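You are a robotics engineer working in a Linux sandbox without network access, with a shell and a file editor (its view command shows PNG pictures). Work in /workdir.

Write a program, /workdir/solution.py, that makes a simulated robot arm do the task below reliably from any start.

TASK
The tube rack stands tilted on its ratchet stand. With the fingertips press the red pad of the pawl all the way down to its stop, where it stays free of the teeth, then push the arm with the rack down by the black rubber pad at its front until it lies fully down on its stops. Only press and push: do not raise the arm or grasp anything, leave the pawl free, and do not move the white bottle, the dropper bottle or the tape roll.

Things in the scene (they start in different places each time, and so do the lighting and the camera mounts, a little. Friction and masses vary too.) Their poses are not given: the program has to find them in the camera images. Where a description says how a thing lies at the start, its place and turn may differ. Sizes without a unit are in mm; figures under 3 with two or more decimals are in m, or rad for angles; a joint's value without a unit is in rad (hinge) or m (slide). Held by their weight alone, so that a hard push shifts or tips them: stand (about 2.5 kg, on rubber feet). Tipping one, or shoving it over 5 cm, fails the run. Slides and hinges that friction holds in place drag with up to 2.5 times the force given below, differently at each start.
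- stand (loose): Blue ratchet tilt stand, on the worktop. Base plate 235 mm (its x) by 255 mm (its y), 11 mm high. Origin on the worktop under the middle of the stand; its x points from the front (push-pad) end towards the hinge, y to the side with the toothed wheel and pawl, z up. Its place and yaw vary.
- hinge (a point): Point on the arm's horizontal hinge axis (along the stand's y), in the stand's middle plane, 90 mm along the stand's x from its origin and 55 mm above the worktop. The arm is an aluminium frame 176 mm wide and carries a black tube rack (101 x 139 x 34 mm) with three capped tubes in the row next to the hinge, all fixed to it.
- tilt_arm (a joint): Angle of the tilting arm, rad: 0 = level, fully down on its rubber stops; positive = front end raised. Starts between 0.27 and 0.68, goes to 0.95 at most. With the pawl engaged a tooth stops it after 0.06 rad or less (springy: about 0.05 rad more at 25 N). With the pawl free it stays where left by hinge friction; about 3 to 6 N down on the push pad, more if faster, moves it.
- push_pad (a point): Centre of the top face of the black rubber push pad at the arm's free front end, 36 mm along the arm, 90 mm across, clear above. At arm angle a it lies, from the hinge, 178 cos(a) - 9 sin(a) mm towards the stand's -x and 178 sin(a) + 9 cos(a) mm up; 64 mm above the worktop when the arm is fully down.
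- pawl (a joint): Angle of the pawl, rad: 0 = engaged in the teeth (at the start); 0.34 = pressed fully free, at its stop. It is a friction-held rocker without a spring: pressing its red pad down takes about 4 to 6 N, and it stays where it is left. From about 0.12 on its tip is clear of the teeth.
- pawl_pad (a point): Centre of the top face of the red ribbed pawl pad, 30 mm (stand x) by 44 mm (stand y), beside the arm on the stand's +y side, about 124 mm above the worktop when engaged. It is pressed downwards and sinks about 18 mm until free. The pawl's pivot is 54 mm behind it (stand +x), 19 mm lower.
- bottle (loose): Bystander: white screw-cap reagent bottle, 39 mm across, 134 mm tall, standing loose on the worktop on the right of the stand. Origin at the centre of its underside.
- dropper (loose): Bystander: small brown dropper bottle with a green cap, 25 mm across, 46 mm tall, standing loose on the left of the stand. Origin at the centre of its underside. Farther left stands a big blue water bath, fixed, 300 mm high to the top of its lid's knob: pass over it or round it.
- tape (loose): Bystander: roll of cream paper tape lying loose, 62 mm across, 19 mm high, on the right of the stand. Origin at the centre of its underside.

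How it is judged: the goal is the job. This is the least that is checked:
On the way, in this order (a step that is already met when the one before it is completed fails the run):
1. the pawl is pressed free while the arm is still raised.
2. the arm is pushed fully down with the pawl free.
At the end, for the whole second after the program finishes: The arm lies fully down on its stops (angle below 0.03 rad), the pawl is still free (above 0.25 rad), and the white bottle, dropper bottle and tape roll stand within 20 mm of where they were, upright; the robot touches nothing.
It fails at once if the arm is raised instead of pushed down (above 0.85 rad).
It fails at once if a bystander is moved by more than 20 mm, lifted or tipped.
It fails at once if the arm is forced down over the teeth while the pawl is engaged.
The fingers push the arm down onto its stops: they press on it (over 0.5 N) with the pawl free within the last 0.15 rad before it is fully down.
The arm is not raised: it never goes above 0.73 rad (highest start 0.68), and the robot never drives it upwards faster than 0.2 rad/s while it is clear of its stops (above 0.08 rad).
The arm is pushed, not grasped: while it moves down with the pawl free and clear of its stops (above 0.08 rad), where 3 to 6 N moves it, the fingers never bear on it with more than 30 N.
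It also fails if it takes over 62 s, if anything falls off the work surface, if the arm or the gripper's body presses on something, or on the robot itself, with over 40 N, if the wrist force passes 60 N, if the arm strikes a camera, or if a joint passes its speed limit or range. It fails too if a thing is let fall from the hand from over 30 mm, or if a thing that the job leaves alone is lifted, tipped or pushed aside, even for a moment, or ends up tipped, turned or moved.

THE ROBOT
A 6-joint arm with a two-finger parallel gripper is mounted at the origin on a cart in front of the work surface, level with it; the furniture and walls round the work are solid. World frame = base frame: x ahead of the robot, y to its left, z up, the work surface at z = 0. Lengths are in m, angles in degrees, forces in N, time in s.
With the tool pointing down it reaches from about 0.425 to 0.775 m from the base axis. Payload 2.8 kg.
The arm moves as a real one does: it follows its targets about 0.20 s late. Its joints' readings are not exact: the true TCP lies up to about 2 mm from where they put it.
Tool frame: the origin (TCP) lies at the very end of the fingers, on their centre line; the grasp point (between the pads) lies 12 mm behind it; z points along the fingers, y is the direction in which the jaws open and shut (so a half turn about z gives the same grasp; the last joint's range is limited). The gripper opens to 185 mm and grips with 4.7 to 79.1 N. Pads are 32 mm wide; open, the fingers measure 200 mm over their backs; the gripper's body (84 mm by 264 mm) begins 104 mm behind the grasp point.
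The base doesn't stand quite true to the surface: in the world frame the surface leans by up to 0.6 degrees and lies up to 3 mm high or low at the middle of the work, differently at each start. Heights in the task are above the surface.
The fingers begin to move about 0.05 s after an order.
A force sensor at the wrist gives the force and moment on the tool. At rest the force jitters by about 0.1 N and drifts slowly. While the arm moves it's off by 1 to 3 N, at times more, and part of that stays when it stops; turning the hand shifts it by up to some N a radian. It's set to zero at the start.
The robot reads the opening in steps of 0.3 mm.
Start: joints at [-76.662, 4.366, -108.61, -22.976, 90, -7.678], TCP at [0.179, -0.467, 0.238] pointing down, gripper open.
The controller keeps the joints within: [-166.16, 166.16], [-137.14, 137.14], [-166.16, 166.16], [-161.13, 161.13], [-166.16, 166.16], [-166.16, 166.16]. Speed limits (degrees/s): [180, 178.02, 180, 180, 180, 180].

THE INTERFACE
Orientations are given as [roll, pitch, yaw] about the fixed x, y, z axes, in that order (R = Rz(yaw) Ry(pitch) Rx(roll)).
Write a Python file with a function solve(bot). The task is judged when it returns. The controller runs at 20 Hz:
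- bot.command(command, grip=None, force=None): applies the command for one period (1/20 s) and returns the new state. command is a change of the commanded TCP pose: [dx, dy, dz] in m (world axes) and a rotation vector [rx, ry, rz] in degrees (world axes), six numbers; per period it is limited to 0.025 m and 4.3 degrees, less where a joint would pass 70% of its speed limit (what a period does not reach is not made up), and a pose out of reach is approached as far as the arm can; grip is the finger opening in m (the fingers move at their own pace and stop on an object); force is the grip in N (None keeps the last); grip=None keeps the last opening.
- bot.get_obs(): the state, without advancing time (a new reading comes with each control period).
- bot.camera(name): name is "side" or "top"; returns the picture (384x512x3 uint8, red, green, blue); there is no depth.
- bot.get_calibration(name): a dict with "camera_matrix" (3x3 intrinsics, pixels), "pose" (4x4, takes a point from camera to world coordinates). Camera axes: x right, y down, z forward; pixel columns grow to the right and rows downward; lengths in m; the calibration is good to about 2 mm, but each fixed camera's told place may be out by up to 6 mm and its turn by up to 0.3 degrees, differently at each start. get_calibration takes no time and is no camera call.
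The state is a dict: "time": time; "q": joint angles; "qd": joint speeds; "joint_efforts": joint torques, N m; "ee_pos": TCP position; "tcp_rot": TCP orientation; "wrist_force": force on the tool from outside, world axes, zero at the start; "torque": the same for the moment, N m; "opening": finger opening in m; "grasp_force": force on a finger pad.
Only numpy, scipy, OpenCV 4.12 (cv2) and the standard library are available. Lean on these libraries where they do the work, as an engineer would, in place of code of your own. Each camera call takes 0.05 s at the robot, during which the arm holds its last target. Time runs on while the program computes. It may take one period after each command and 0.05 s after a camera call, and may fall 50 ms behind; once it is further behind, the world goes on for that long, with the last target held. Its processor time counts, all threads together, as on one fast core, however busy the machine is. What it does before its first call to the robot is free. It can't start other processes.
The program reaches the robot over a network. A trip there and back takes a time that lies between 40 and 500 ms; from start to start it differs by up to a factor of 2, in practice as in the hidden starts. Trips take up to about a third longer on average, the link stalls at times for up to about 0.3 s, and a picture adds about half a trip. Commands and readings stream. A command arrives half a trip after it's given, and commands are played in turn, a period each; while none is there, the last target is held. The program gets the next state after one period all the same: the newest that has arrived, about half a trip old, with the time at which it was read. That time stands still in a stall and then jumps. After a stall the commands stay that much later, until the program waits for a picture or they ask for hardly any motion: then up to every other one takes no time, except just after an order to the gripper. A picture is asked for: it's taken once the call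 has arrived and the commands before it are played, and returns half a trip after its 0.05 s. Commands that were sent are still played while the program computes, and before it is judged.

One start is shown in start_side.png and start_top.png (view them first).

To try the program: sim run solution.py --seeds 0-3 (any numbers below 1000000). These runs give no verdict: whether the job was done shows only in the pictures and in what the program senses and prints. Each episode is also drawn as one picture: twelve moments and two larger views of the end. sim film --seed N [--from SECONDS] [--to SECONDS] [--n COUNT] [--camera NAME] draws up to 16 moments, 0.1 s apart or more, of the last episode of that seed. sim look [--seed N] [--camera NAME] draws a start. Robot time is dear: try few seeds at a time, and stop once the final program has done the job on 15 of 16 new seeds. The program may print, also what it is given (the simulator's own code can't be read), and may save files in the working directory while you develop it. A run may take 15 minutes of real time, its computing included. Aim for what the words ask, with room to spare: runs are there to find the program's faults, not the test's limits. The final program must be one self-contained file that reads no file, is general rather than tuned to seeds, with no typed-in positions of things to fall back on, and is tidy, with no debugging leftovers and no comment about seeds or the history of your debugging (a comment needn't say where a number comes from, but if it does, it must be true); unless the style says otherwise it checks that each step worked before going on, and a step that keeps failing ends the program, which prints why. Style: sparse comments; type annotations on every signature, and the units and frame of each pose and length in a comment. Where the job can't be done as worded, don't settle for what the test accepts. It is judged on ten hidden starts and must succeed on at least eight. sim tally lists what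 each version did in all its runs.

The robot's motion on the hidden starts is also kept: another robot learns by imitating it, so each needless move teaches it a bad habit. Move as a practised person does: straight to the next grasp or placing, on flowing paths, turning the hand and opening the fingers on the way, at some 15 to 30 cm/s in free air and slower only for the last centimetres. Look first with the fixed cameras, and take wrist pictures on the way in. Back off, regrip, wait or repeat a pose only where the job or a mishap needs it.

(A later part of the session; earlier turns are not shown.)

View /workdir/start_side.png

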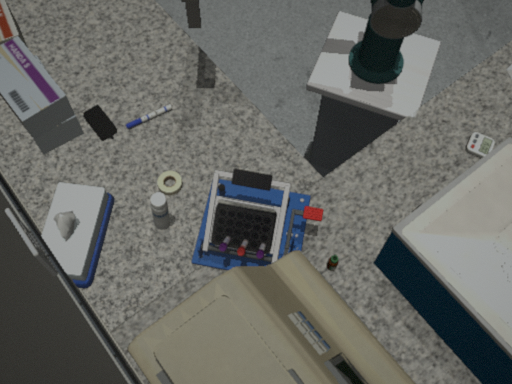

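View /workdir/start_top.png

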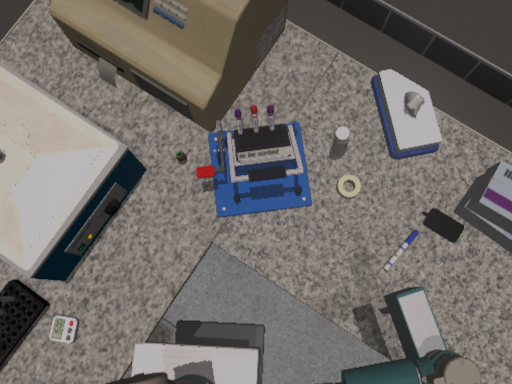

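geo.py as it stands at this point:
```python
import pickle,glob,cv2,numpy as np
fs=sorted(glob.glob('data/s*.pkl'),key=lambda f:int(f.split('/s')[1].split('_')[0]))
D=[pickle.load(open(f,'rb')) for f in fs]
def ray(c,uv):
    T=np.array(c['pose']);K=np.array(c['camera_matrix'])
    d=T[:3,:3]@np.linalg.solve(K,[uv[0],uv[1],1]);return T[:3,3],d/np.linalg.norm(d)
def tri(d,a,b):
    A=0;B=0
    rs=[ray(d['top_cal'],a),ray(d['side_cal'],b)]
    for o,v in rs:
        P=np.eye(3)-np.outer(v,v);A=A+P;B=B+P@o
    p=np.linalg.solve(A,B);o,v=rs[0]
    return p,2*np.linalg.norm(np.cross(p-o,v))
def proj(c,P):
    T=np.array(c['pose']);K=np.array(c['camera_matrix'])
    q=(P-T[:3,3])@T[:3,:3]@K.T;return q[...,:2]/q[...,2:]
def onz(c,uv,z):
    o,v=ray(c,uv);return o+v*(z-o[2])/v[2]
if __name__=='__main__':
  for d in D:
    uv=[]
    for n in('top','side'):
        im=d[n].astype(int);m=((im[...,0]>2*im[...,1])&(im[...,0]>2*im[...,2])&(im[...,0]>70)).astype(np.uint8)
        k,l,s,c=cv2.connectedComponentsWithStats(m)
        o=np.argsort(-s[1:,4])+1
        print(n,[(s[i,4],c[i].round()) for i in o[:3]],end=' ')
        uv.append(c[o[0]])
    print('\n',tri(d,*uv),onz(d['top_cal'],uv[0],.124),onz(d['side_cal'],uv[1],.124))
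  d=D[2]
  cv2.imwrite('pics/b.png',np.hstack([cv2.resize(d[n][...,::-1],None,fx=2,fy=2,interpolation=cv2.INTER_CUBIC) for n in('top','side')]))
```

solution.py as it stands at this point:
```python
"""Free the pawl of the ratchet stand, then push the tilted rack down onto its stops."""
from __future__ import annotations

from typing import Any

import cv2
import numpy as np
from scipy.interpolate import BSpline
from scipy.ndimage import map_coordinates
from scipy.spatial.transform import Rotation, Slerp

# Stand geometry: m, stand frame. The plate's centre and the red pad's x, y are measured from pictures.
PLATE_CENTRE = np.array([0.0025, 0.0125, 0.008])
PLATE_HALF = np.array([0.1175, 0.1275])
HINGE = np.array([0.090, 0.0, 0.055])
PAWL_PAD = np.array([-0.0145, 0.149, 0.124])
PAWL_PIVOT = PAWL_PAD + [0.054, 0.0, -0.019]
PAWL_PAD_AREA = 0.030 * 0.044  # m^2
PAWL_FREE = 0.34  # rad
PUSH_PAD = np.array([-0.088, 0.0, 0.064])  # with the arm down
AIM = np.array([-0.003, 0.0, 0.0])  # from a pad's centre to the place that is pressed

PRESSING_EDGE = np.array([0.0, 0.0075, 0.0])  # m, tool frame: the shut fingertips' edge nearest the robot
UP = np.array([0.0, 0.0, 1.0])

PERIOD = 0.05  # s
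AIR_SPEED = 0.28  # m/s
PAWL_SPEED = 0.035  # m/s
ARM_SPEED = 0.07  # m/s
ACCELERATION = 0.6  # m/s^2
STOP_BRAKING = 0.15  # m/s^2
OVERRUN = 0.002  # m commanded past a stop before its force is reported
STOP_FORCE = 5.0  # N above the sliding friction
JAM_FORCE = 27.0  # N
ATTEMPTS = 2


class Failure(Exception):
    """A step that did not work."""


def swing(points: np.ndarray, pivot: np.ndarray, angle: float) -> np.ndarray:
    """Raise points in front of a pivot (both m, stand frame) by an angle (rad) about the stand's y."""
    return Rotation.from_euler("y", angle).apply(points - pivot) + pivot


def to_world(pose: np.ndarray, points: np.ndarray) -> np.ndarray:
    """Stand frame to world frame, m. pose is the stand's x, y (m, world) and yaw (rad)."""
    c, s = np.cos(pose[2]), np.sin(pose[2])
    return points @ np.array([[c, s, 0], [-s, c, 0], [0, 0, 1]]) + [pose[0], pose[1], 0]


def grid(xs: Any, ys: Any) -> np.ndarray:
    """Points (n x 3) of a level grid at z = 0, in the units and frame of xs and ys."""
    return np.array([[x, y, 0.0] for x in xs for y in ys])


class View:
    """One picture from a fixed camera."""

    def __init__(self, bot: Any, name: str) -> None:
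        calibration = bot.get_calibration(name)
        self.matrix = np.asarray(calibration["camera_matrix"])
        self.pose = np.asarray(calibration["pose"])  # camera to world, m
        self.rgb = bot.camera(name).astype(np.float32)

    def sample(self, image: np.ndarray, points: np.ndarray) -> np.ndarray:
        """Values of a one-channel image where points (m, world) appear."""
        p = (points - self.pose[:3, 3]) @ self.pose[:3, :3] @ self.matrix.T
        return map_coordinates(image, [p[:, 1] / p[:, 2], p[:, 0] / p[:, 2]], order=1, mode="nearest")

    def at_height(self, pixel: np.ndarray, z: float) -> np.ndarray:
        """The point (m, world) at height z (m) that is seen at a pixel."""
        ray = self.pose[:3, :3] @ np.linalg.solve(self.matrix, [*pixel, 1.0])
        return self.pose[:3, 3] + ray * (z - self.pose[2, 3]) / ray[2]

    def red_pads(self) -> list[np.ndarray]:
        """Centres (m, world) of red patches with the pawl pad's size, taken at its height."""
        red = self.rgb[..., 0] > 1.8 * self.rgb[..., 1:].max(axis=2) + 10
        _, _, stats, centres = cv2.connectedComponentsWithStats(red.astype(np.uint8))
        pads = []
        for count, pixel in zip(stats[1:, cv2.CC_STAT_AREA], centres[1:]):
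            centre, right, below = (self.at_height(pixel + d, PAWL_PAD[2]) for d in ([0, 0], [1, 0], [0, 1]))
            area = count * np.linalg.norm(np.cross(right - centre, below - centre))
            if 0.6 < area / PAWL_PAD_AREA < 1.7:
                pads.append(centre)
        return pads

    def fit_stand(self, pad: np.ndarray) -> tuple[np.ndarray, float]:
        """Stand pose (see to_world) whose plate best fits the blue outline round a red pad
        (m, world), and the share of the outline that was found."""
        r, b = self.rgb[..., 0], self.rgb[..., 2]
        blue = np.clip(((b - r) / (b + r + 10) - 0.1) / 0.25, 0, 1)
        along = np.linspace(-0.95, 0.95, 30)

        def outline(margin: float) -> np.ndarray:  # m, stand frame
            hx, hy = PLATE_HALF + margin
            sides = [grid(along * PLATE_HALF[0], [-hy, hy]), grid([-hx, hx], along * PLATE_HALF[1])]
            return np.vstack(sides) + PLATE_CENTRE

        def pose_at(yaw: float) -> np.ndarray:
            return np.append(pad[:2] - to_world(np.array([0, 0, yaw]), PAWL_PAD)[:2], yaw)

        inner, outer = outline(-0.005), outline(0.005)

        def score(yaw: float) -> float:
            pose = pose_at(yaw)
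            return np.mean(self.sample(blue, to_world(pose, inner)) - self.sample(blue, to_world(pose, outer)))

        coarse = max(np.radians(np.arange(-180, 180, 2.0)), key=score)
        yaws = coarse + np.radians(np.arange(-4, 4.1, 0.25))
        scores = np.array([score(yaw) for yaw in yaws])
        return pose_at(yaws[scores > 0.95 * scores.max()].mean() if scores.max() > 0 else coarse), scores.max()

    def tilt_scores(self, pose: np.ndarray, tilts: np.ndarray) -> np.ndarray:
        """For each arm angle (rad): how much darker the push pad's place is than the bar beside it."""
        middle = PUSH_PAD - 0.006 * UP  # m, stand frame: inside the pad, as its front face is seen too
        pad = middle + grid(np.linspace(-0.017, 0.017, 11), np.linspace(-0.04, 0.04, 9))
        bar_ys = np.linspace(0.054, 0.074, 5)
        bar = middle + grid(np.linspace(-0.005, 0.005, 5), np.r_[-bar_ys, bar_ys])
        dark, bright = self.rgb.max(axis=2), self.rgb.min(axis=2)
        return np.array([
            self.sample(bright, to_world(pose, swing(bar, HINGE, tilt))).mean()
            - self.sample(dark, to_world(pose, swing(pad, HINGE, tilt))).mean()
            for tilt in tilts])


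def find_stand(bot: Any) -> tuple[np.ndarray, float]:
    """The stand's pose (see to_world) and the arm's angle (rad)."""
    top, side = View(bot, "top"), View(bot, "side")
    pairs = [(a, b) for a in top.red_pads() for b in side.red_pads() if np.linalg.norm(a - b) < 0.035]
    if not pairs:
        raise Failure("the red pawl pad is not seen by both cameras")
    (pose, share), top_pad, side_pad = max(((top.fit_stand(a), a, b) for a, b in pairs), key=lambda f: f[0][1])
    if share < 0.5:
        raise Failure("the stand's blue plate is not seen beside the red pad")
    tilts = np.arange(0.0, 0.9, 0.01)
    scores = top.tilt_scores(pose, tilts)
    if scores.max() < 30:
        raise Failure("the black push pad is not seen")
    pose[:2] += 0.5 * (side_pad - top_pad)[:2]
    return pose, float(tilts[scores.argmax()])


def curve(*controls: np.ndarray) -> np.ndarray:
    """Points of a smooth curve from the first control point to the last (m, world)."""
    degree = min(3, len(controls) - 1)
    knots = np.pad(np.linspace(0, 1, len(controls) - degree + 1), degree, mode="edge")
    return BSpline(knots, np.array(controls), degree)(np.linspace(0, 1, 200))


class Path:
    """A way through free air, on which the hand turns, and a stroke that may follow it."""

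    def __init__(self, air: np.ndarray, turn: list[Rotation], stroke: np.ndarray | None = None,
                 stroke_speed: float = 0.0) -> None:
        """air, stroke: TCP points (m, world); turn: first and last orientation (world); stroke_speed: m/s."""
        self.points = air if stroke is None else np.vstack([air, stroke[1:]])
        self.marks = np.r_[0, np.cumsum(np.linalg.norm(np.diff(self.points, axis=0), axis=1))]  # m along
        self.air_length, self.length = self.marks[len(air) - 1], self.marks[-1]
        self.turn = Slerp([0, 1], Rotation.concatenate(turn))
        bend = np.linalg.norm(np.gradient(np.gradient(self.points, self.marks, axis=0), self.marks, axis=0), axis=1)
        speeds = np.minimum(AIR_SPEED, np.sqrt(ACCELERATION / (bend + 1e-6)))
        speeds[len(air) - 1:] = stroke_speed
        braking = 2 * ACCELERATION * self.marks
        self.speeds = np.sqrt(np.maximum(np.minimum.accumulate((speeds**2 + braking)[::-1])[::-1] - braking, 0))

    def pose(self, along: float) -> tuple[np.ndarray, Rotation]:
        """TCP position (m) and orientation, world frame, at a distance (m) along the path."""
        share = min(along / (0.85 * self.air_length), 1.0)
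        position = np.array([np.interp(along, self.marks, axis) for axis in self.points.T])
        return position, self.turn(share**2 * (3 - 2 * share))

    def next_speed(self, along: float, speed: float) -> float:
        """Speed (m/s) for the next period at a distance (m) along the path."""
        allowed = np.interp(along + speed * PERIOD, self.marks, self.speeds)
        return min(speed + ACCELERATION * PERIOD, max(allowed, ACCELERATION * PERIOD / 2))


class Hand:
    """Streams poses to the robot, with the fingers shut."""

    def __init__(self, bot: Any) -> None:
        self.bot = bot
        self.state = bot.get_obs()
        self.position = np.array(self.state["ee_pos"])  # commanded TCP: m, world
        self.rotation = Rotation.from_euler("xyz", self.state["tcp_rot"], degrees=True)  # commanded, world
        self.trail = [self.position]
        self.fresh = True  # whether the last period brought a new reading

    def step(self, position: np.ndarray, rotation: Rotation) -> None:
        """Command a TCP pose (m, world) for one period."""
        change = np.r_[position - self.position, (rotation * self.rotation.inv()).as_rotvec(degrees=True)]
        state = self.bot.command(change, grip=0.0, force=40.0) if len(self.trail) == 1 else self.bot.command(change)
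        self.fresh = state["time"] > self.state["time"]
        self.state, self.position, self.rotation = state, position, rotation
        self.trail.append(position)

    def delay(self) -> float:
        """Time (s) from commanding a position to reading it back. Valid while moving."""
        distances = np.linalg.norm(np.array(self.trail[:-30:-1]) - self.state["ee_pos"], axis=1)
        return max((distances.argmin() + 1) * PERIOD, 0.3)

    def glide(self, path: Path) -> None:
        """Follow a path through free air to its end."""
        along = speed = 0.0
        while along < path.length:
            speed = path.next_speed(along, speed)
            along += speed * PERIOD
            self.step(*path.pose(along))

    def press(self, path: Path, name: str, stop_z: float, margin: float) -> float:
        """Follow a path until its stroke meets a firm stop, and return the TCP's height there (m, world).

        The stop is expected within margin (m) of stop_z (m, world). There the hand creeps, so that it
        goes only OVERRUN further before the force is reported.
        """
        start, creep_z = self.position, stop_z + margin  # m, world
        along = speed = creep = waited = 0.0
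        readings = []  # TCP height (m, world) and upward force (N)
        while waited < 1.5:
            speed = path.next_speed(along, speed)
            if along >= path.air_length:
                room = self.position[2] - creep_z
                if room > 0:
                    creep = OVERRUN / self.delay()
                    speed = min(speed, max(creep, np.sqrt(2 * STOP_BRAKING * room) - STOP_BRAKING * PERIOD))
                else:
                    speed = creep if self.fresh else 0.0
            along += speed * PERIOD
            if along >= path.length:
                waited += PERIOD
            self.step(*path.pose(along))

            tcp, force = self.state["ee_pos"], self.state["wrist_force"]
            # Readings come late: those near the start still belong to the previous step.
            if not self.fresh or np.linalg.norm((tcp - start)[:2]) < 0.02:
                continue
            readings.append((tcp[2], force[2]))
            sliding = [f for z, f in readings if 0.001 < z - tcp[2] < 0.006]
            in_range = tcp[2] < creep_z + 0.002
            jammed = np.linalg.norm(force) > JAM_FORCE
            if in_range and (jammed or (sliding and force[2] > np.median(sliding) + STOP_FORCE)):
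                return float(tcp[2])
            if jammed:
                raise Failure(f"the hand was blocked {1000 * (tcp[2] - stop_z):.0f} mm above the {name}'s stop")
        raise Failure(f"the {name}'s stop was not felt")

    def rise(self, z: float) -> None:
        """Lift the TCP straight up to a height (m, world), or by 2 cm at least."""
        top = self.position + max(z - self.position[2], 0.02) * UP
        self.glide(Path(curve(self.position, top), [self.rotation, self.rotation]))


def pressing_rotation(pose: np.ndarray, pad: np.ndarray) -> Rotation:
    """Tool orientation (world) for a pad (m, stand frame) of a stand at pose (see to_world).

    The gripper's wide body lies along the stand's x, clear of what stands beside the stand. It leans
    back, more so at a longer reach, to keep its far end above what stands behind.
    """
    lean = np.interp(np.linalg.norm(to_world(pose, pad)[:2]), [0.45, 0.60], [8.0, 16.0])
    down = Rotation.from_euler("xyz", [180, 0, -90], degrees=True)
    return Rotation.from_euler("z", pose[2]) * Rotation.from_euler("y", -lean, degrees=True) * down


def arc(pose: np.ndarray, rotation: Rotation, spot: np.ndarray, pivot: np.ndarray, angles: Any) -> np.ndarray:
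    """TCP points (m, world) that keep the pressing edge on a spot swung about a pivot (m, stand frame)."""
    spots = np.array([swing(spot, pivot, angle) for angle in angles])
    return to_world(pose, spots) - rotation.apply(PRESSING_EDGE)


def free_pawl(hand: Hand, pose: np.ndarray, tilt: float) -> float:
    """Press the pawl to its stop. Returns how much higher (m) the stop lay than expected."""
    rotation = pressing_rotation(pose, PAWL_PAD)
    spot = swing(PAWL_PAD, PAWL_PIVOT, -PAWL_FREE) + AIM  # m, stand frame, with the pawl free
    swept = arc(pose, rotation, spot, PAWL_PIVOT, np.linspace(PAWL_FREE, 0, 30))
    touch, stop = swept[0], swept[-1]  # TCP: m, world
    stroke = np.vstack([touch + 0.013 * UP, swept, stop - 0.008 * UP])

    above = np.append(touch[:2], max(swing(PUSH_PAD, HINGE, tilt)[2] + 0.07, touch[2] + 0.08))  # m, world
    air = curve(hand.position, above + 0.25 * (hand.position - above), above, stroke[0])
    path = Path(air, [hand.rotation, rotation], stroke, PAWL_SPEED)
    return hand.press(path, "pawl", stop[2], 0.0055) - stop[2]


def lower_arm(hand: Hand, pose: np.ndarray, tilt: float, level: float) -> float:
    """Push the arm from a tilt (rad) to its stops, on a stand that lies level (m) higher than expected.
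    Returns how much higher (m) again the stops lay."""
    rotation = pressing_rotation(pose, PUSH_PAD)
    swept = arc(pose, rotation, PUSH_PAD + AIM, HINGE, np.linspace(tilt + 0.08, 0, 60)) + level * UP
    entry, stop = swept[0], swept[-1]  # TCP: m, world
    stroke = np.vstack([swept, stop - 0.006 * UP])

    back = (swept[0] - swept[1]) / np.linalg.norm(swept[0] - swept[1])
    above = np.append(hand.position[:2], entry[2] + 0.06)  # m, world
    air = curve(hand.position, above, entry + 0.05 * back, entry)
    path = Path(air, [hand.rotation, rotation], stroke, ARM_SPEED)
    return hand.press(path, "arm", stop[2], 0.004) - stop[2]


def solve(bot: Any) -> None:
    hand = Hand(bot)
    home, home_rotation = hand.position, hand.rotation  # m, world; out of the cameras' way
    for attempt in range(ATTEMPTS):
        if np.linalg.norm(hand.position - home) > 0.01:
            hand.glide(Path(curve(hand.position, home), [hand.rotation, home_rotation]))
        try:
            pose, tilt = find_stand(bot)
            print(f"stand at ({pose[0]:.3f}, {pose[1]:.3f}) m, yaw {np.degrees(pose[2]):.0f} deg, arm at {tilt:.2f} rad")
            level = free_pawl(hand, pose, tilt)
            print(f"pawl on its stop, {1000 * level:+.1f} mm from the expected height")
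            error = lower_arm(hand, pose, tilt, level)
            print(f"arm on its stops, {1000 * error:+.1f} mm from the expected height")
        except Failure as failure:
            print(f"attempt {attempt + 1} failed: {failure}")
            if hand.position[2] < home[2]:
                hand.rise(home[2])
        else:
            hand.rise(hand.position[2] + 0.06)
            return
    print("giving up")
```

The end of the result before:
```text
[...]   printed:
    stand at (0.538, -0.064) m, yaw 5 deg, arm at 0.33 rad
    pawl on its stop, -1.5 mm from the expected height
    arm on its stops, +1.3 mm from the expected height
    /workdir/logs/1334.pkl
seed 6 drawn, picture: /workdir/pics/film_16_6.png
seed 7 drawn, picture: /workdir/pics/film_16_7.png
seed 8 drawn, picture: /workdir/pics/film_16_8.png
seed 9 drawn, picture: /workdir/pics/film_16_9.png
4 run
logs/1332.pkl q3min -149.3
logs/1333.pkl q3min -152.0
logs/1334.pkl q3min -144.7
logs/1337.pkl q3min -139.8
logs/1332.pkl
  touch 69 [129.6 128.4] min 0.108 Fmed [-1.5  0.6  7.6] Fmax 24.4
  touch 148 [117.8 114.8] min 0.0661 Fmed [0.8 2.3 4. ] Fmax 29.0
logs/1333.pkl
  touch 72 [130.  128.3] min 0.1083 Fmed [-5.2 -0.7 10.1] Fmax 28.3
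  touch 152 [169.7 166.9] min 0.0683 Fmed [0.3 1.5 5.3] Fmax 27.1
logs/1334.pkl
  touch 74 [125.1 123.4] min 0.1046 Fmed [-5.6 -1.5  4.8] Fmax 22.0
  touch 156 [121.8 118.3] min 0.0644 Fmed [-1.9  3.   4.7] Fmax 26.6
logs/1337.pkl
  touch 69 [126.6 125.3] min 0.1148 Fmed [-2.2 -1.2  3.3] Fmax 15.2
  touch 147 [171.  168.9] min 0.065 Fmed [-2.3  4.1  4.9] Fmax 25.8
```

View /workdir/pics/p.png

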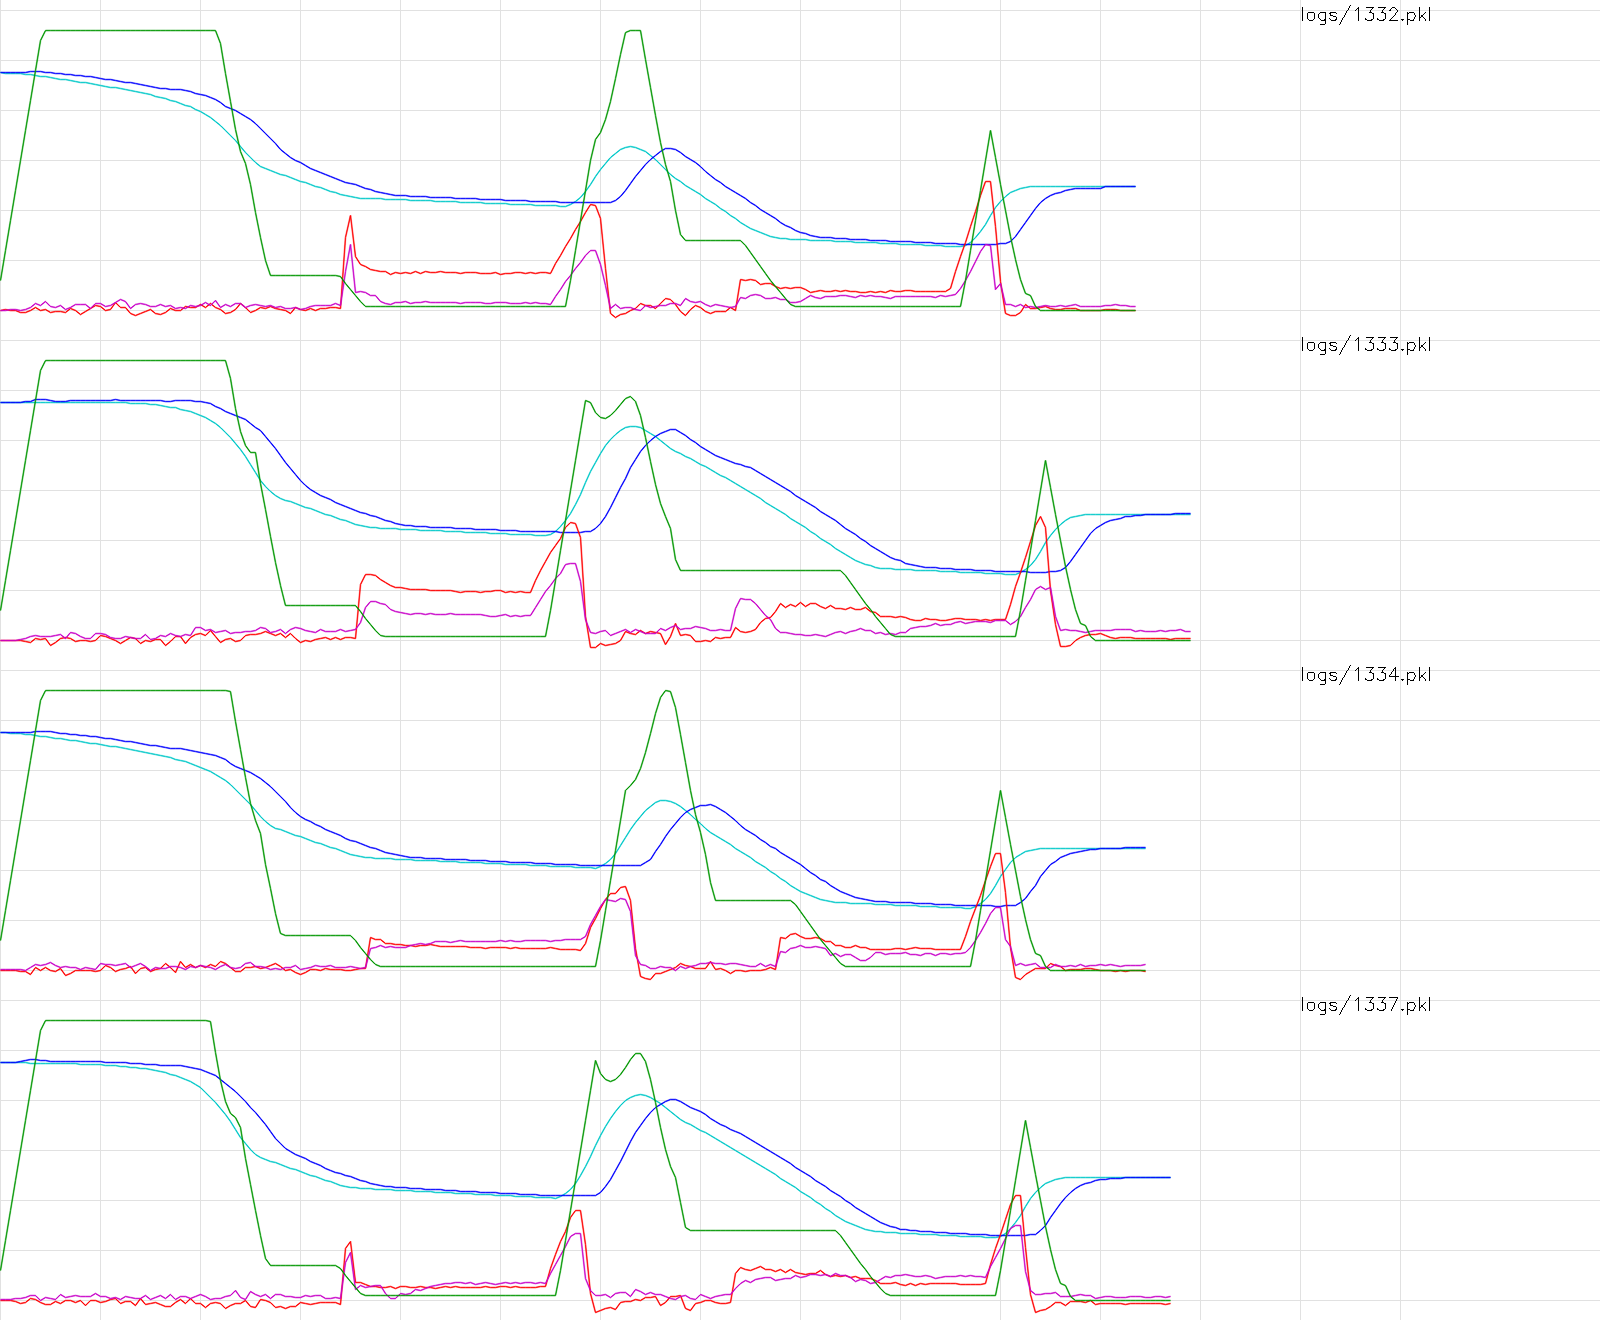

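```bash
cd /workdir; python3 - <<'E'
import pickle,numpy as np
np.set_printoptions(precision=1,suppress=True,linewidth=200)
for f in('1332','1337'):
    o0,log,pics=pickle.load(open('logs/%s.pkl'%f,'rb'))
    for c,o in log[66:76]: print(round(o['time'],2),o['ee_pos']*1e3,o['wrist_force'],o['torque']*100)
E
cat solution.py > exp.py; cat >> exp.py <<'E'

def solve(bot):
    import pickle,os
    h=Hand(bot);home,R=h.position,h.rotation
    pose,tilt=find_stand(bot)
    A=[bot.camera('top') for i in range(3)]
    free_pawl(h,pose,tilt);h.rise(home[2]);h.glide(Path(curve(h.position,home),[h.rotation,R]))
    for i in range(10):h.step(h.position,h.rotation)
    B=[bot.camera('top') for i in range(3)]
    pickle.dump((pose,tilt,A,B,bot.get_calibration('top')),open('/workdir/nudge.pkl','wb'))
E
sim run exp.py --seeds 7; python3 - <<'E'
import pickle,numpy as np,cv2
from solution import *
from geo import proj
pose,tilt,A,B,c=pickle.load(open('nudge.pkl','rb'))
A=np.mean(A,0).astype(np.float32);B=np.mean(B,0).astype(np.float32)
for name,P in(('pad',swing(PUSH_PAD,HINGE,tilt)),('cap',swing(HINGE+[-.029,0,.091],HINGE,tilt)),('corner',np.array([-.115,.14,.01]))):
    u=proj(c,to_world(pose,P)).astype(int);w=(slice(u[1]-12,u[1]+12),slice(u[0]-(36 if name!='corner' else 12),u[0]+(36 if name!='corner' else 12)))
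    M=np.eye(2,3,dtype=np.float32);cv2.findTransformECC(A[w].mean(2),B[w].mean(2),M,cv2.MOTION_TRANSLATION)
    print(name,M[:,2],'px per .01rad',proj(c,to_world(pose,swing(P,HINGE,.01)))-proj(c,to_world(pose,P)))
u=proj(c,to_world(pose,np.array([0,.02,.05]))).astype(int);w=(slice(u[1]-70,u[1]+70),slice(u[0]-80,u[0]+80))
cv2.imwrite('pics/b.png',cv2.resize(np.hstack([A[w],B[w],np.clip(128+2*(B-A)[w],0,255)])[...,::-1],None,fx=4,fy=4,interpolation=cv2.INTER_CUBIC))
E
```

View /workdir/pics/b.png

```text
3.88 [518.3  39.8 133.5] [-0.4 -0.8  0.7] [ 1.8 28.9 -0.1]
3.93 [518.2  39.8 131.5] [-0.2 -1.4  0.6] [ 2.3 27.6 -0.8]
3.98 [518.1  39.8 129.6] [ 0.3 -1.   0.3] [ 3.  27.7 -0.2]
4.03 [518.4  40.  128.4] [-7.7  1.5 14.7] [ 54.9 169.3   3.4]
4.08 [518.5  40.1 127.4] [-13.2   0.8  19. ] [ 33.8 271.9  -2.5]
4.13 [518.3  40.1 126.1] [-3.3 -1.4 10.8] [11.3 56.1 -2.6]
4.18 [517.9  40.2 124.4] [-3.8 -0.5  9.2] [20.9 81.2  1. ]
4.23 [517.4  40.2 122.4] [-3.6  0.6  8.8] [37.4 78.7  2.9]
4.28 [517.1  40.2 120.6] [-2.9  1.   8.2] [49.8 62.7  7. ]
4.33 [516.7  40.3 119. ] [-2.5  1.6  8. ] [60.  52.4  8.3]
3.71 [505.6  22.1 130.4] [-0.3  0.1 -0.3] [-6.7 26.6  1. ]
3.76 [505.3  22.1 128.5] [-0.4  0.3 -0.5] [-6.2 26.7  1. ]
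3.81 [504.9  22.1 126.6] [-0.3  0.3 -0.7] [-4.7 26.   0.9]
3.86 [505.   22.2 125.3] [-7.4  1.5 10.5] [ 37.6 169.4  12.3]
3.91 [504.7  22.2 123.9] [-9.6  1.1 11.7] [ 16.6 204.7  11.1]
3.96 [504.3  22.1 122.1] [-2.2 -0.4  3.6] [-24.3  56.2  -0.2]
4.01 [503.9  22.  120.3] [-2.8 -0.9  3.6] [-37.   59.6  -2.5]
4.06 [503.5  21.9 118.6] [-2.2 -1.4  3.1] [-54.8  46.2  -5.3]
4.11 [503.1  21.9 117. ] [-1.7 -2.3  2.8] [-70.8  31.2  -9.7]
4.16 [502.9  21.9 115.8] [-0.9 -2.8  2.8] [-84.3  19.4 -11.5]
seed 7: ran (13.96 s)
  peaks (forces smoothed over 0.04 s; joint_speed as a share of its limit): {'wrist_N': 24.0, 'joint_speed': 0.34}
seed 7 drawn, picture: /workdir/pics/film_17_7.png
1 run
pad [-0.00363618 -0.01059378] px per .01rad [ 0.00513622 -0.30624519]
cap [ 0.00192814 -0.00620169] px per .01rad [ 0.04662557 -0.38193687]
corner [0.0057688  0.00494879] px per .01rad [-0.12702439  0.09039461]
[ WARN:0@0.969] global loadsave.cpp:1063 imwrite_ Unsupported depth image for selected encoder is fallbacked to CV_8U.
```

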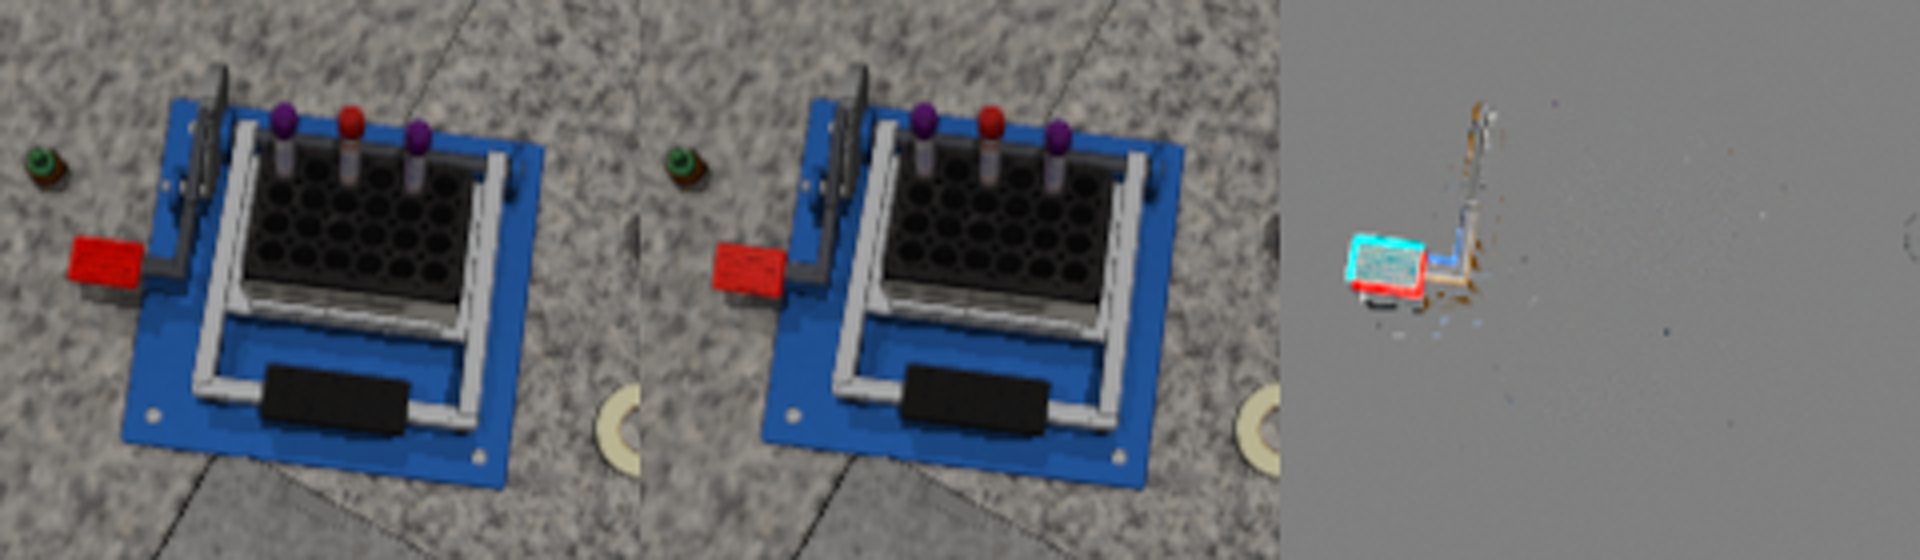

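```bash
cd /workdir; python3 - <<'E'
s=open('solution.py').read()
s=s.replace("JAM_FORCE = 27.0  # N","JAM_FORCE = 36.0  # N, more than the pawl takes to break away")
s=s.replace('''            sliding = [f for z, f in readings if 0.001 < z - tcp[2] < 0.006]
            in_range = tcp[2] < creep_z + 0.002
            jammed = np.linalg.norm(force) > JAM_FORCE
            if in_range and (jammed or (sliding and force[2] > np.median(sliding) + STOP_FORCE)):
                return float(tcp[2])
            if jammed:
''','''            sliding = [f for z, f in readings if z > tcp[2] + 0.001][-6:]
            if tcp[2] < creep_z + 0.002 and sliding and force[2] > np.median(sliding) + STOP_FORCE:
                return float(tcp[2])
            if np.linalg.norm(force) > JAM_FORCE:
''')
s=s.replace('''            print(f"stand at ({pose[0]:.3f}, {pose[1]:.3f}) m, yaw {np.degrees(pose[2]):.0f} deg, arm at {tilt:.2f} rad")
''','''            print(f"stand at ({pose[0]:.3f}, {pose[1]:.3f}) m, yaw {pose[2]:.2f} rad, arm at {tilt:.2f} rad")
''')
s=s.replace('''"""Press the pawl to its stop. Returns how much higher (m) the stop lay than expected."""''','''"""Press the pawl to its stop, coming in over the raised arm (pose: see to_world; tilt: rad).
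    Returns how much higher (m) the stop lay than expected."""''')
s=s.replace('''"""Push the arm from a tilt (rad) to its stops, on a stand that lies level (m) higher than expected.
    Returns how much higher (m) again the stops lay."""''','''"""Push the arm from a tilt (rad) to its stops. pose: see to_world; level: the stand's height (m, world).
    Returns how much higher (m) the stops lay than expected."""''')
s=s.replace('''    back = (swept[0] - swept[1]) / np.linalg.norm(swept[0] - swept[1])
''','''    back = (entry - swept[1]) / np.linalg.norm(entry - swept[1])
''')
s=s.replace('''        yaws = coarse + np.radians(np.arange(-4, 4.1, 0.25))
        scores = np.array([score(yaw) for yaw in yaws])
        return pose_at(yaws[scores > 0.95 * scores.max()].mean() if scores.max() > 0 else coarse), scores.max()
''','''        yaws = coarse + np.radians(np.arange(-4, 4.1, 0.25))
        scores = np.array([score(yaw) for yaw in yaws])
        return pose_at(yaws[scores > scores.max() - 0.045].mean()), scores.max()
''')
s=s.replace("    pose[:2] += 0.5 * (side_pad - top_pad)[:2]\n","    pose[:2] += 0.5 * (side_pad - top_pad)[:2]  # average the two cameras' calibration errors\n")
s=s.replace('''        if np.linalg.norm(hand.position - home) > 0.01:''','''        if np.linalg.norm(hand.position - home) > 0.03:''')
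open('solution.py','w').write(s)
E
cat solution.py; sim run solution.py --seeds 100-103
```

```text
"""Free the pawl of the ratchet stand, then push the tilted rack down onto its stops."""
from __future__ import annotations

from typing import Any

import cv2
import numpy as np
from scipy.interpolate import BSpline
from scipy.ndimage import map_coordinates
from scipy.spatial.transform import Rotation, Slerp

# Stand geometry: m, stand frame. The plate's centre and the red pad's x, y are measured from pictures.
PLATE_CENTRE = np.array([0.0025, 0.0125, 0.008])
PLATE_HALF = np.array([0.1175, 0.1275])
HINGE = np.array([0.090, 0.0, 0.055])
PAWL_PAD = np.array([-0.0145, 0.149, 0.124])
PAWL_PIVOT = PAWL_PAD + [0.054, 0.0, -0.019]
PAWL_PAD_AREA = 0.030 * 0.044  # m^2
PAWL_FREE = 0.34  # rad
PUSH_PAD = np.array([-0.088, 0.0, 0.064])  # with the arm down
AIM = np.array([-0.003, 0.0, 0.0])  # from a pad's centre to the place that is pressed

PRESSING_EDGE = np.array([0.0, 0.0075, 0.0])  # m, tool frame: the shut fingertips' edge nearest the robot
UP = np.array([0.0, 0.0, 1.0])

PERIOD = 0.05  # s
AIR_SPEED = 0.28  # m/s
PAWL_SPEED = 0.035  # m/s
ARM_SPEED = 0.07  # m/s
ACCELERATION = 0.6  # m/s^2
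STOP_BRAKING = 0.15  # m/s^2
OVERRUN = 0.002  # m commanded past a stop before its force is reported
STOP_FORCE = 5.0  # N above the sliding friction
JAM_FORCE = 36.0  # N, more than the pawl takes to break away
ATTEMPTS = 2


class Failure(Exception):
    """A step that did not work."""


def swing(points: np.ndarray, pivot: np.ndarray, angle: float) -> np.ndarray:
    """Raise points in front of a pivot (both m, stand frame) by an angle (rad) about the stand's y."""
    return Rotation.from_euler("y", angle).apply(points - pivot) + pivot


def to_world(pose: np.ndarray, points: np.ndarray) -> np.ndarray:
    """Stand frame to world frame, m. pose is the stand's x, y (m, world) and yaw (rad)."""
    c, s = np.cos(pose[2]), np.sin(pose[2])
    return points @ np.array([[c, s, 0], [-s, c, 0], [0, 0, 1]]) + [pose[0], pose[1], 0]


def grid(xs: Any, ys: Any) -> np.ndarray:
    """Points (n x 3) of a level grid at z = 0, in the units and frame of xs and ys."""
    return np.array([[x, y, 0.0] for x in xs for y in ys])


class View:
    """One picture from a fixed camera."""

    def __init__(self, bot: Any, name: str) -> None:
        calibration = bot.get_calibration(name)
        self.matrix = np.asarray(calibration["camera_matrix"])
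        self.pose = np.asarray(calibration["pose"])  # camera to world, m
        self.rgb = bot.camera(name).astype(np.float32)

    def sample(self, image: np.ndarray, points: np.ndarray) -> np.ndarray:
        """Values of a one-channel image where points (m, world) appear."""
        p = (points - self.pose[:3, 3]) @ self.pose[:3, :3] @ self.matrix.T
        return map_coordinates(image, [p[:, 1] / p[:, 2], p[:, 0] / p[:, 2]], order=1, mode="nearest")

    def at_height(self, pixel: np.ndarray, z: float) -> np.ndarray:
        """The point (m, world) at height z (m) that is seen at a pixel."""
        ray = self.pose[:3, :3] @ np.linalg.solve(self.matrix, [*pixel, 1.0])
        return self.pose[:3, 3] + ray * (z - self.pose[2, 3]) / ray[2]

    def red_pads(self) -> list[np.ndarray]:
        """Centres (m, world) of red patches with the pawl pad's size, taken at its height."""
        red = self.rgb[..., 0] > 1.8 * self.rgb[..., 1:].max(axis=2) + 10
        _, _, stats, centres = cv2.connectedComponentsWithStats(red.astype(np.uint8))
        pads = []
        for count, pixel in zip(stats[1:, cv2.CC_STAT_AREA], centres[1:]):
            centre, right, below = (self.at_height(pixel + d, PAWL_PAD[2]) for d in ([0, 0], [1, 0], [0, 1]))
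            area = count * np.linalg.norm(np.cross(right - centre, below - centre))
            if 0.6 < area / PAWL_PAD_AREA < 1.7:
                pads.append(centre)
        return pads

    def fit_stand(self, pad: np.ndarray) -> tuple[np.ndarray, float]:
        """Stand pose (see to_world) whose plate best fits the blue outline round a red pad
        (m, world), and the share of the outline that was found."""
        r, b = self.rgb[..., 0], self.rgb[..., 2]
        blue = np.clip(((b - r) / (b + r + 10) - 0.1) / 0.25, 0, 1)
        along = np.linspace(-0.95, 0.95, 30)

        def outline(margin: float) -> np.ndarray:  # m, stand frame
            hx, hy = PLATE_HALF + margin
            sides = [grid(along * PLATE_HALF[0], [-hy, hy]), grid([-hx, hx], along * PLATE_HALF[1])]
            return np.vstack(sides) + PLATE_CENTRE

        def pose_at(yaw: float) -> np.ndarray:
            return np.append(pad[:2] - to_world(np.array([0, 0, yaw]), PAWL_PAD)[:2], yaw)

        inner, outer = outline(-0.005), outline(0.005)

        def score(yaw: float) -> float:
            pose = pose_at(yaw)
            return np.mean(self.sample(blue, to_world(pose, inner)) - self.sample(blue, to_world(pose, outer)))

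        coarse = max(np.radians(np.arange(-180, 180, 2.0)), key=score)
        yaws = coarse + np.radians(np.arange(-4, 4.1, 0.25))
        scores = np.array([score(yaw) for yaw in yaws])
        return pose_at(yaws[scores > scores.max() - 0.045].mean()), scores.max()

    def tilt_scores(self, pose: np.ndarray, tilts: np.ndarray) -> np.ndarray:
        """For each arm angle (rad): how much darker the push pad's place is than the bar beside it."""
        middle = PUSH_PAD - 0.006 * UP  # m, stand frame: inside the pad, as its front face is seen too
        pad = middle + grid(np.linspace(-0.017, 0.017, 11), np.linspace(-0.04, 0.04, 9))
        bar_ys = np.linspace(0.054, 0.074, 5)
        bar = middle + grid(np.linspace(-0.005, 0.005, 5), np.r_[-bar_ys, bar_ys])
        dark, bright = self.rgb.max(axis=2), self.rgb.min(axis=2)
        return np.array([
            self.sample(bright, to_world(pose, swing(bar, HINGE, tilt))).mean()
            - self.sample(dark, to_world(pose, swing(pad, HINGE, tilt))).mean()
            for tilt in tilts])


def find_stand(bot: Any) -> tuple[np.ndarray, float]:
    """The stand's pose (see to_world) and the arm's angle (rad)."""
    top, side = View(bot, "top"), View(bot, "side")
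    pairs = [(a, b) for a in top.red_pads() for b in side.red_pads() if np.linalg.norm(a - b) < 0.035]
    if not pairs:
        raise Failure("the red pawl pad is not seen by both cameras")
    (pose, share), top_pad, side_pad = max(((top.fit_stand(a), a, b) for a, b in pairs), key=lambda f: f[0][1])
    if share < 0.5:
        raise Failure("the stand's blue plate is not seen beside the red pad")
    tilts = np.arange(0.0, 0.9, 0.01)
    scores = top.tilt_scores(pose, tilts)
    if scores.max() < 30:
        raise Failure("the black push pad is not seen")
    pose[:2] += 0.5 * (side_pad - top_pad)[:2]  # average the two cameras' calibration errors
    return pose, float(tilts[scores.argmax()])


def curve(*controls: np.ndarray) -> np.ndarray:
    """Points of a smooth curve from the first control point to the last (m, world)."""
    degree = min(3, len(controls) - 1)
    knots = np.pad(np.linspace(0, 1, len(controls) - degree + 1), degree, mode="edge")
    return BSpline(knots, np.array(controls), degree)(np.linspace(0, 1, 200))


class Path:
    """A way through free air, on which the hand turns, and a stroke that may follow it."""

    def __init__(self, air: np.ndarray, turn: list[Rotation], stroke: np.ndarray | None = None,
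                 stroke_speed: float = 0.0) -> None:
        """air, stroke: TCP points (m, world); turn: first and last orientation (world); stroke_speed: m/s."""
        self.points = air if stroke is None else np.vstack([air, stroke[1:]])
        self.marks = np.r_[0, np.cumsum(np.linalg.norm(np.diff(self.points, axis=0), axis=1))]  # m along
        self.air_length, self.length = self.marks[len(air) - 1], self.marks[-1]
        self.turn = Slerp([0, 1], Rotation.concatenate(turn))
        bend = np.linalg.norm(np.gradient(np.gradient(self.points, self.marks, axis=0), self.marks, axis=0), axis=1)
        speeds = np.minimum(AIR_SPEED, np.sqrt(ACCELERATION / (bend + 1e-6)))
        speeds[len(air) - 1:] = stroke_speed
        braking = 2 * ACCELERATION * self.marks
        self.speeds = np.sqrt(np.maximum(np.minimum.accumulate((speeds**2 + braking)[::-1])[::-1] - braking, 0))

    def pose(self, along: float) -> tuple[np.ndarray, Rotation]:
        """TCP position (m) and orientation, world frame, at a distance (m) along the path."""
        share = min(along / (0.85 * self.air_length), 1.0)
        position = np.array([np.interp(along, self.marks, axis) for axis in self.points.T])
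        return position, self.turn(share**2 * (3 - 2 * share))

    def next_speed(self, along: float, speed: float) -> float:
        """Speed (m/s) for the next period at a distance (m) along the path."""
        allowed = np.interp(along + speed * PERIOD, self.marks, self.speeds)
        return min(speed + ACCELERATION * PERIOD, max(allowed, ACCELERATION * PERIOD / 2))


class Hand:
    """Streams poses to the robot, with the fingers shut."""

    def __init__(self, bot: Any) -> None:
        self.bot = bot
        self.state = bot.get_obs()
        self.position = np.array(self.state["ee_pos"])  # commanded TCP: m, world
        self.rotation = Rotation.from_euler("xyz", self.state["tcp_rot"], degrees=True)  # commanded, world
        self.trail = [self.position]
        self.fresh = True  # whether the last period brought a new reading

    def step(self, position: np.ndarray, rotation: Rotation) -> None:
        """Command a TCP pose (m, world) for one period."""
        change = np.r_[position - self.position, (rotation * self.rotation.inv()).as_rotvec(degrees=True)]
        state = self.bot.command(change, grip=0.0, force=40.0) if len(self.trail) == 1 else self.bot.command(change)
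        self.fresh = state["time"] > self.state["time"]
        self.state, self.position, self.rotation = state, position, rotation
        self.trail.append(position)

    def delay(self) -> float:
        """Time (s) from commanding a position to reading it back. Valid while moving."""
        distances = np.linalg.norm(np.array(self.trail[:-30:-1]) - self.state["ee_pos"], axis=1)
        return max((distances.argmin() + 1) * PERIOD, 0.3)

    def glide(self, path: Path) -> None:
        """Follow a path through free air to its end."""
        along = speed = 0.0
        while along < path.length:
            speed = path.next_speed(along, speed)
            along += speed * PERIOD
            self.step(*path.pose(along))

    def press(self, path: Path, name: str, stop_z: float, margin: float) -> float:
        """Follow a path until its stroke meets a firm stop, and return the TCP's height there (m, world).

        The stop is expected within margin (m) of stop_z (m, world). There the hand creeps, so that it
        goes only OVERRUN further before the force is reported.
        """
        start, creep_z = self.position, stop_z + margin  # m, world
        along = speed = creep = waited = 0.0
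        readings = []  # TCP height (m, world) and upward force (N)
        while waited < 1.5:
            speed = path.next_speed(along, speed)
            if along >= path.air_length:
                room = self.position[2] - creep_z
                if room > 0:
                    creep = OVERRUN / self.delay()
                    speed = min(speed, max(creep, np.sqrt(2 * STOP_BRAKING * room) - STOP_BRAKING * PERIOD))
                else:
                    speed = creep if self.fresh else 0.0
            along += speed * PERIOD
            if along >= path.length:
                waited += PERIOD
            self.step(*path.pose(along))

            tcp, force = self.state["ee_pos"], self.state["wrist_force"]
            # Readings come late: those near the start still belong to the previous step.
            if not self.fresh or np.linalg.norm((tcp - start)[:2]) < 0.02:
                continue
            readings.append((tcp[2], force[2]))
            sliding = [f for z, f in readings if z > tcp[2] + 0.001][-6:]
            if tcp[2] < creep_z + 0.002 and sliding and force[2] > np.median(sliding) + STOP_FORCE:
                return float(tcp[2])
            if np.linalg.norm(force) > JAM_FORCE:
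                raise Failure(f"the hand was blocked {1000 * (tcp[2] - stop_z):.0f} mm above the {name}'s stop")
        raise Failure(f"the {name}'s stop was not felt")

    def rise(self, z: float) -> None:
        """Lift the TCP straight up to a height (m, world), or by 2 cm at least."""
        top = self.position + max(z - self.position[2], 0.02) * UP
        self.glide(Path(curve(self.position, top), [self.rotation, self.rotation]))


def pressing_rotation(pose: np.ndarray, pad: np.ndarray) -> Rotation:
    """Tool orientation (world) for a pad (m, stand frame) of a stand at pose (see to_world).

    The gripper's wide body lies along the stand's x, clear of what stands beside the stand. It leans
    back, more so at a longer reach, to keep its far end above what stands behind.
    """
    lean = np.interp(np.linalg.norm(to_world(pose, pad)[:2]), [0.45, 0.60], [8.0, 16.0])
    down = Rotation.from_euler("xyz", [180, 0, -90], degrees=True)
    return Rotation.from_euler("z", pose[2]) * Rotation.from_euler("y", -lean, degrees=True) * down


def arc(pose: np.ndarray, rotation: Rotation, spot: np.ndarray, pivot: np.ndarray, angles: Any) -> np.ndarray:
    """TCP points (m, world) that keep the pressing edge on a spot swung about a pivot (m, stand frame)."""
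    spots = np.array([swing(spot, pivot, angle) for angle in angles])
    return to_world(pose, spots) - rotation.apply(PRESSING_EDGE)


def free_pawl(hand: Hand, pose: np.ndarray, tilt: float) -> float:
    """Press the pawl to its stop, coming in over the raised arm (pose: see to_world; tilt: rad).
    Returns how much higher (m) the stop lay than expected."""
    rotation = pressing_rotation(pose, PAWL_PAD)
    spot = swing(PAWL_PAD, PAWL_PIVOT, -PAWL_FREE) + AIM  # m, stand frame, with the pawl free
    swept = arc(pose, rotation, spot, PAWL_PIVOT, np.linspace(PAWL_FREE, 0, 30))
    touch, stop = swept[0], swept[-1]  # TCP: m, world
    stroke = np.vstack([touch + 0.013 * UP, swept, stop - 0.008 * UP])

    above = np.append(touch[:2], max(swing(PUSH_PAD, HINGE, tilt)[2] + 0.07, touch[2] + 0.08))  # m, world
    air = curve(hand.position, above + 0.25 * (hand.position - above), above, stroke[0])
    path = Path(air, [hand.rotation, rotation], stroke, PAWL_SPEED)
    return hand.press(path, "pawl", stop[2], 0.0055) - stop[2]


def lower_arm(hand: Hand, pose: np.ndarray, tilt: float, level: float) -> float:
    """Push the arm from a tilt (rad) to its stops. pose: see to_world; level: the stand's height (m, world).
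    Returns how much higher (m) the stops lay than expected."""
    rotation = pressing_rotation(pose, PUSH_PAD)
    swept = arc(pose, rotation, PUSH_PAD + AIM, HINGE, np.linspace(tilt + 0.08, 0, 60)) + level * UP
    entry, stop = swept[0], swept[-1]  # TCP: m, world
    stroke = np.vstack([swept, stop - 0.006 * UP])

    back = (entry - swept[1]) / np.linalg.norm(entry - swept[1])
    above = np.append(hand.position[:2], entry[2] + 0.06)  # m, world
    air = curve(hand.position, above, entry + 0.05 * back, entry)
    path = Path(air, [hand.rotation, rotation], stroke, ARM_SPEED)
    return hand.press(path, "arm", stop[2], 0.004) - stop[2]


def solve(bot: Any) -> None:
    hand = Hand(bot)
    home, home_rotation = hand.position, hand.rotation  # m, world; out of the cameras' way
    for attempt in range(ATTEMPTS):
        if np.linalg.norm(hand.position - home) > 0.03:
            hand.glide(Path(curve(hand.position, home), [hand.rotation, home_rotation]))
        try:
            pose, tilt = find_stand(bot)
            print(f"stand at ({pose[0]:.3f}, {pose[1]:.3f}) m, yaw {pose[2]:.2f} rad, arm at {tilt:.2f} rad")
            level = free_pawl(hand, pose, tilt)
            print(f"pawl on its stop, {1000 * level:+.1f} mm from the expected height")
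            error = lower_arm(hand, pose, tilt, level)
            print(f"arm on its stops, {1000 * error:+.1f} mm from the expected height")
        except Failure as failure:
            print(f"attempt {attempt + 1} failed: {failure}")
            if hand.position[2] < home[2]:
                hand.rise(home[2])
        else:
            hand.rise(hand.position[2] + 0.06)
            return
    print("giving up")
seed 100: ran (11.82 s)
  peaks (forces smoothed over 0.04 s; joint_speed as a share of its limit): {'wrist_N': 30.33, 'joint_speed': 0.26}
  printed:
    stand at (0.523, -0.061) m, yaw 0.22 rad, arm at 0.29 rad
    pawl on its stop, -1.6 mm from the expected height
    arm on its stops, +1.7 mm from the expected height
seed 101: ran (13.72 s)
  peaks (forces smoothed over 0.04 s; joint_speed as a share of its limit): {'wrist_N': 24.97, 'joint_speed': 0.3}
  printed:
    stand at (0.597, -0.130) m, yaw -0.08 rad, arm at 0.46 rad
    pawl on its stop, -2.8 mm from the expected height
    arm on its stops, +0.6 mm from the expected height
seed 102: ran (13.02 s)
  peaks (forces smoothed over 0.04 s; joint_speed as a share of its limit): {'wrist_N': 24.32, 'joint_speed': 0.27}
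  printed:
    stand at (0.571, -0.201) m, yaw 0.05 rad, arm at 0.30 rad
    pawl on its stop, -1.8 mm from the expected height
    arm on its stops, -0.3 mm from the expected height
seed 103: ran (14.0 s)
  peaks (forces smoothed over 0.04 s; joint_speed as a share of its limit): {'wrist_N': 33.68, 'joint_speed': 0.32}
  printed:
    stand at (0.516, -0.099) m, yaw 0.35 rad, arm at 0.60 rad
    pawl on its stop, -5.5 mm from the expected height
    arm on its stops, +1.4 mm from the expected height
seed 100 drawn, picture: /workdir/pics/film_21_100.png
seed 101 drawn, picture: /workdir/pics/film_21_101.png
seed 102 drawn, picture: /workdir/pics/film_21_102.png
seed 103 drawn, picture: /workdir/pics/film_21_103.png
4 run
```

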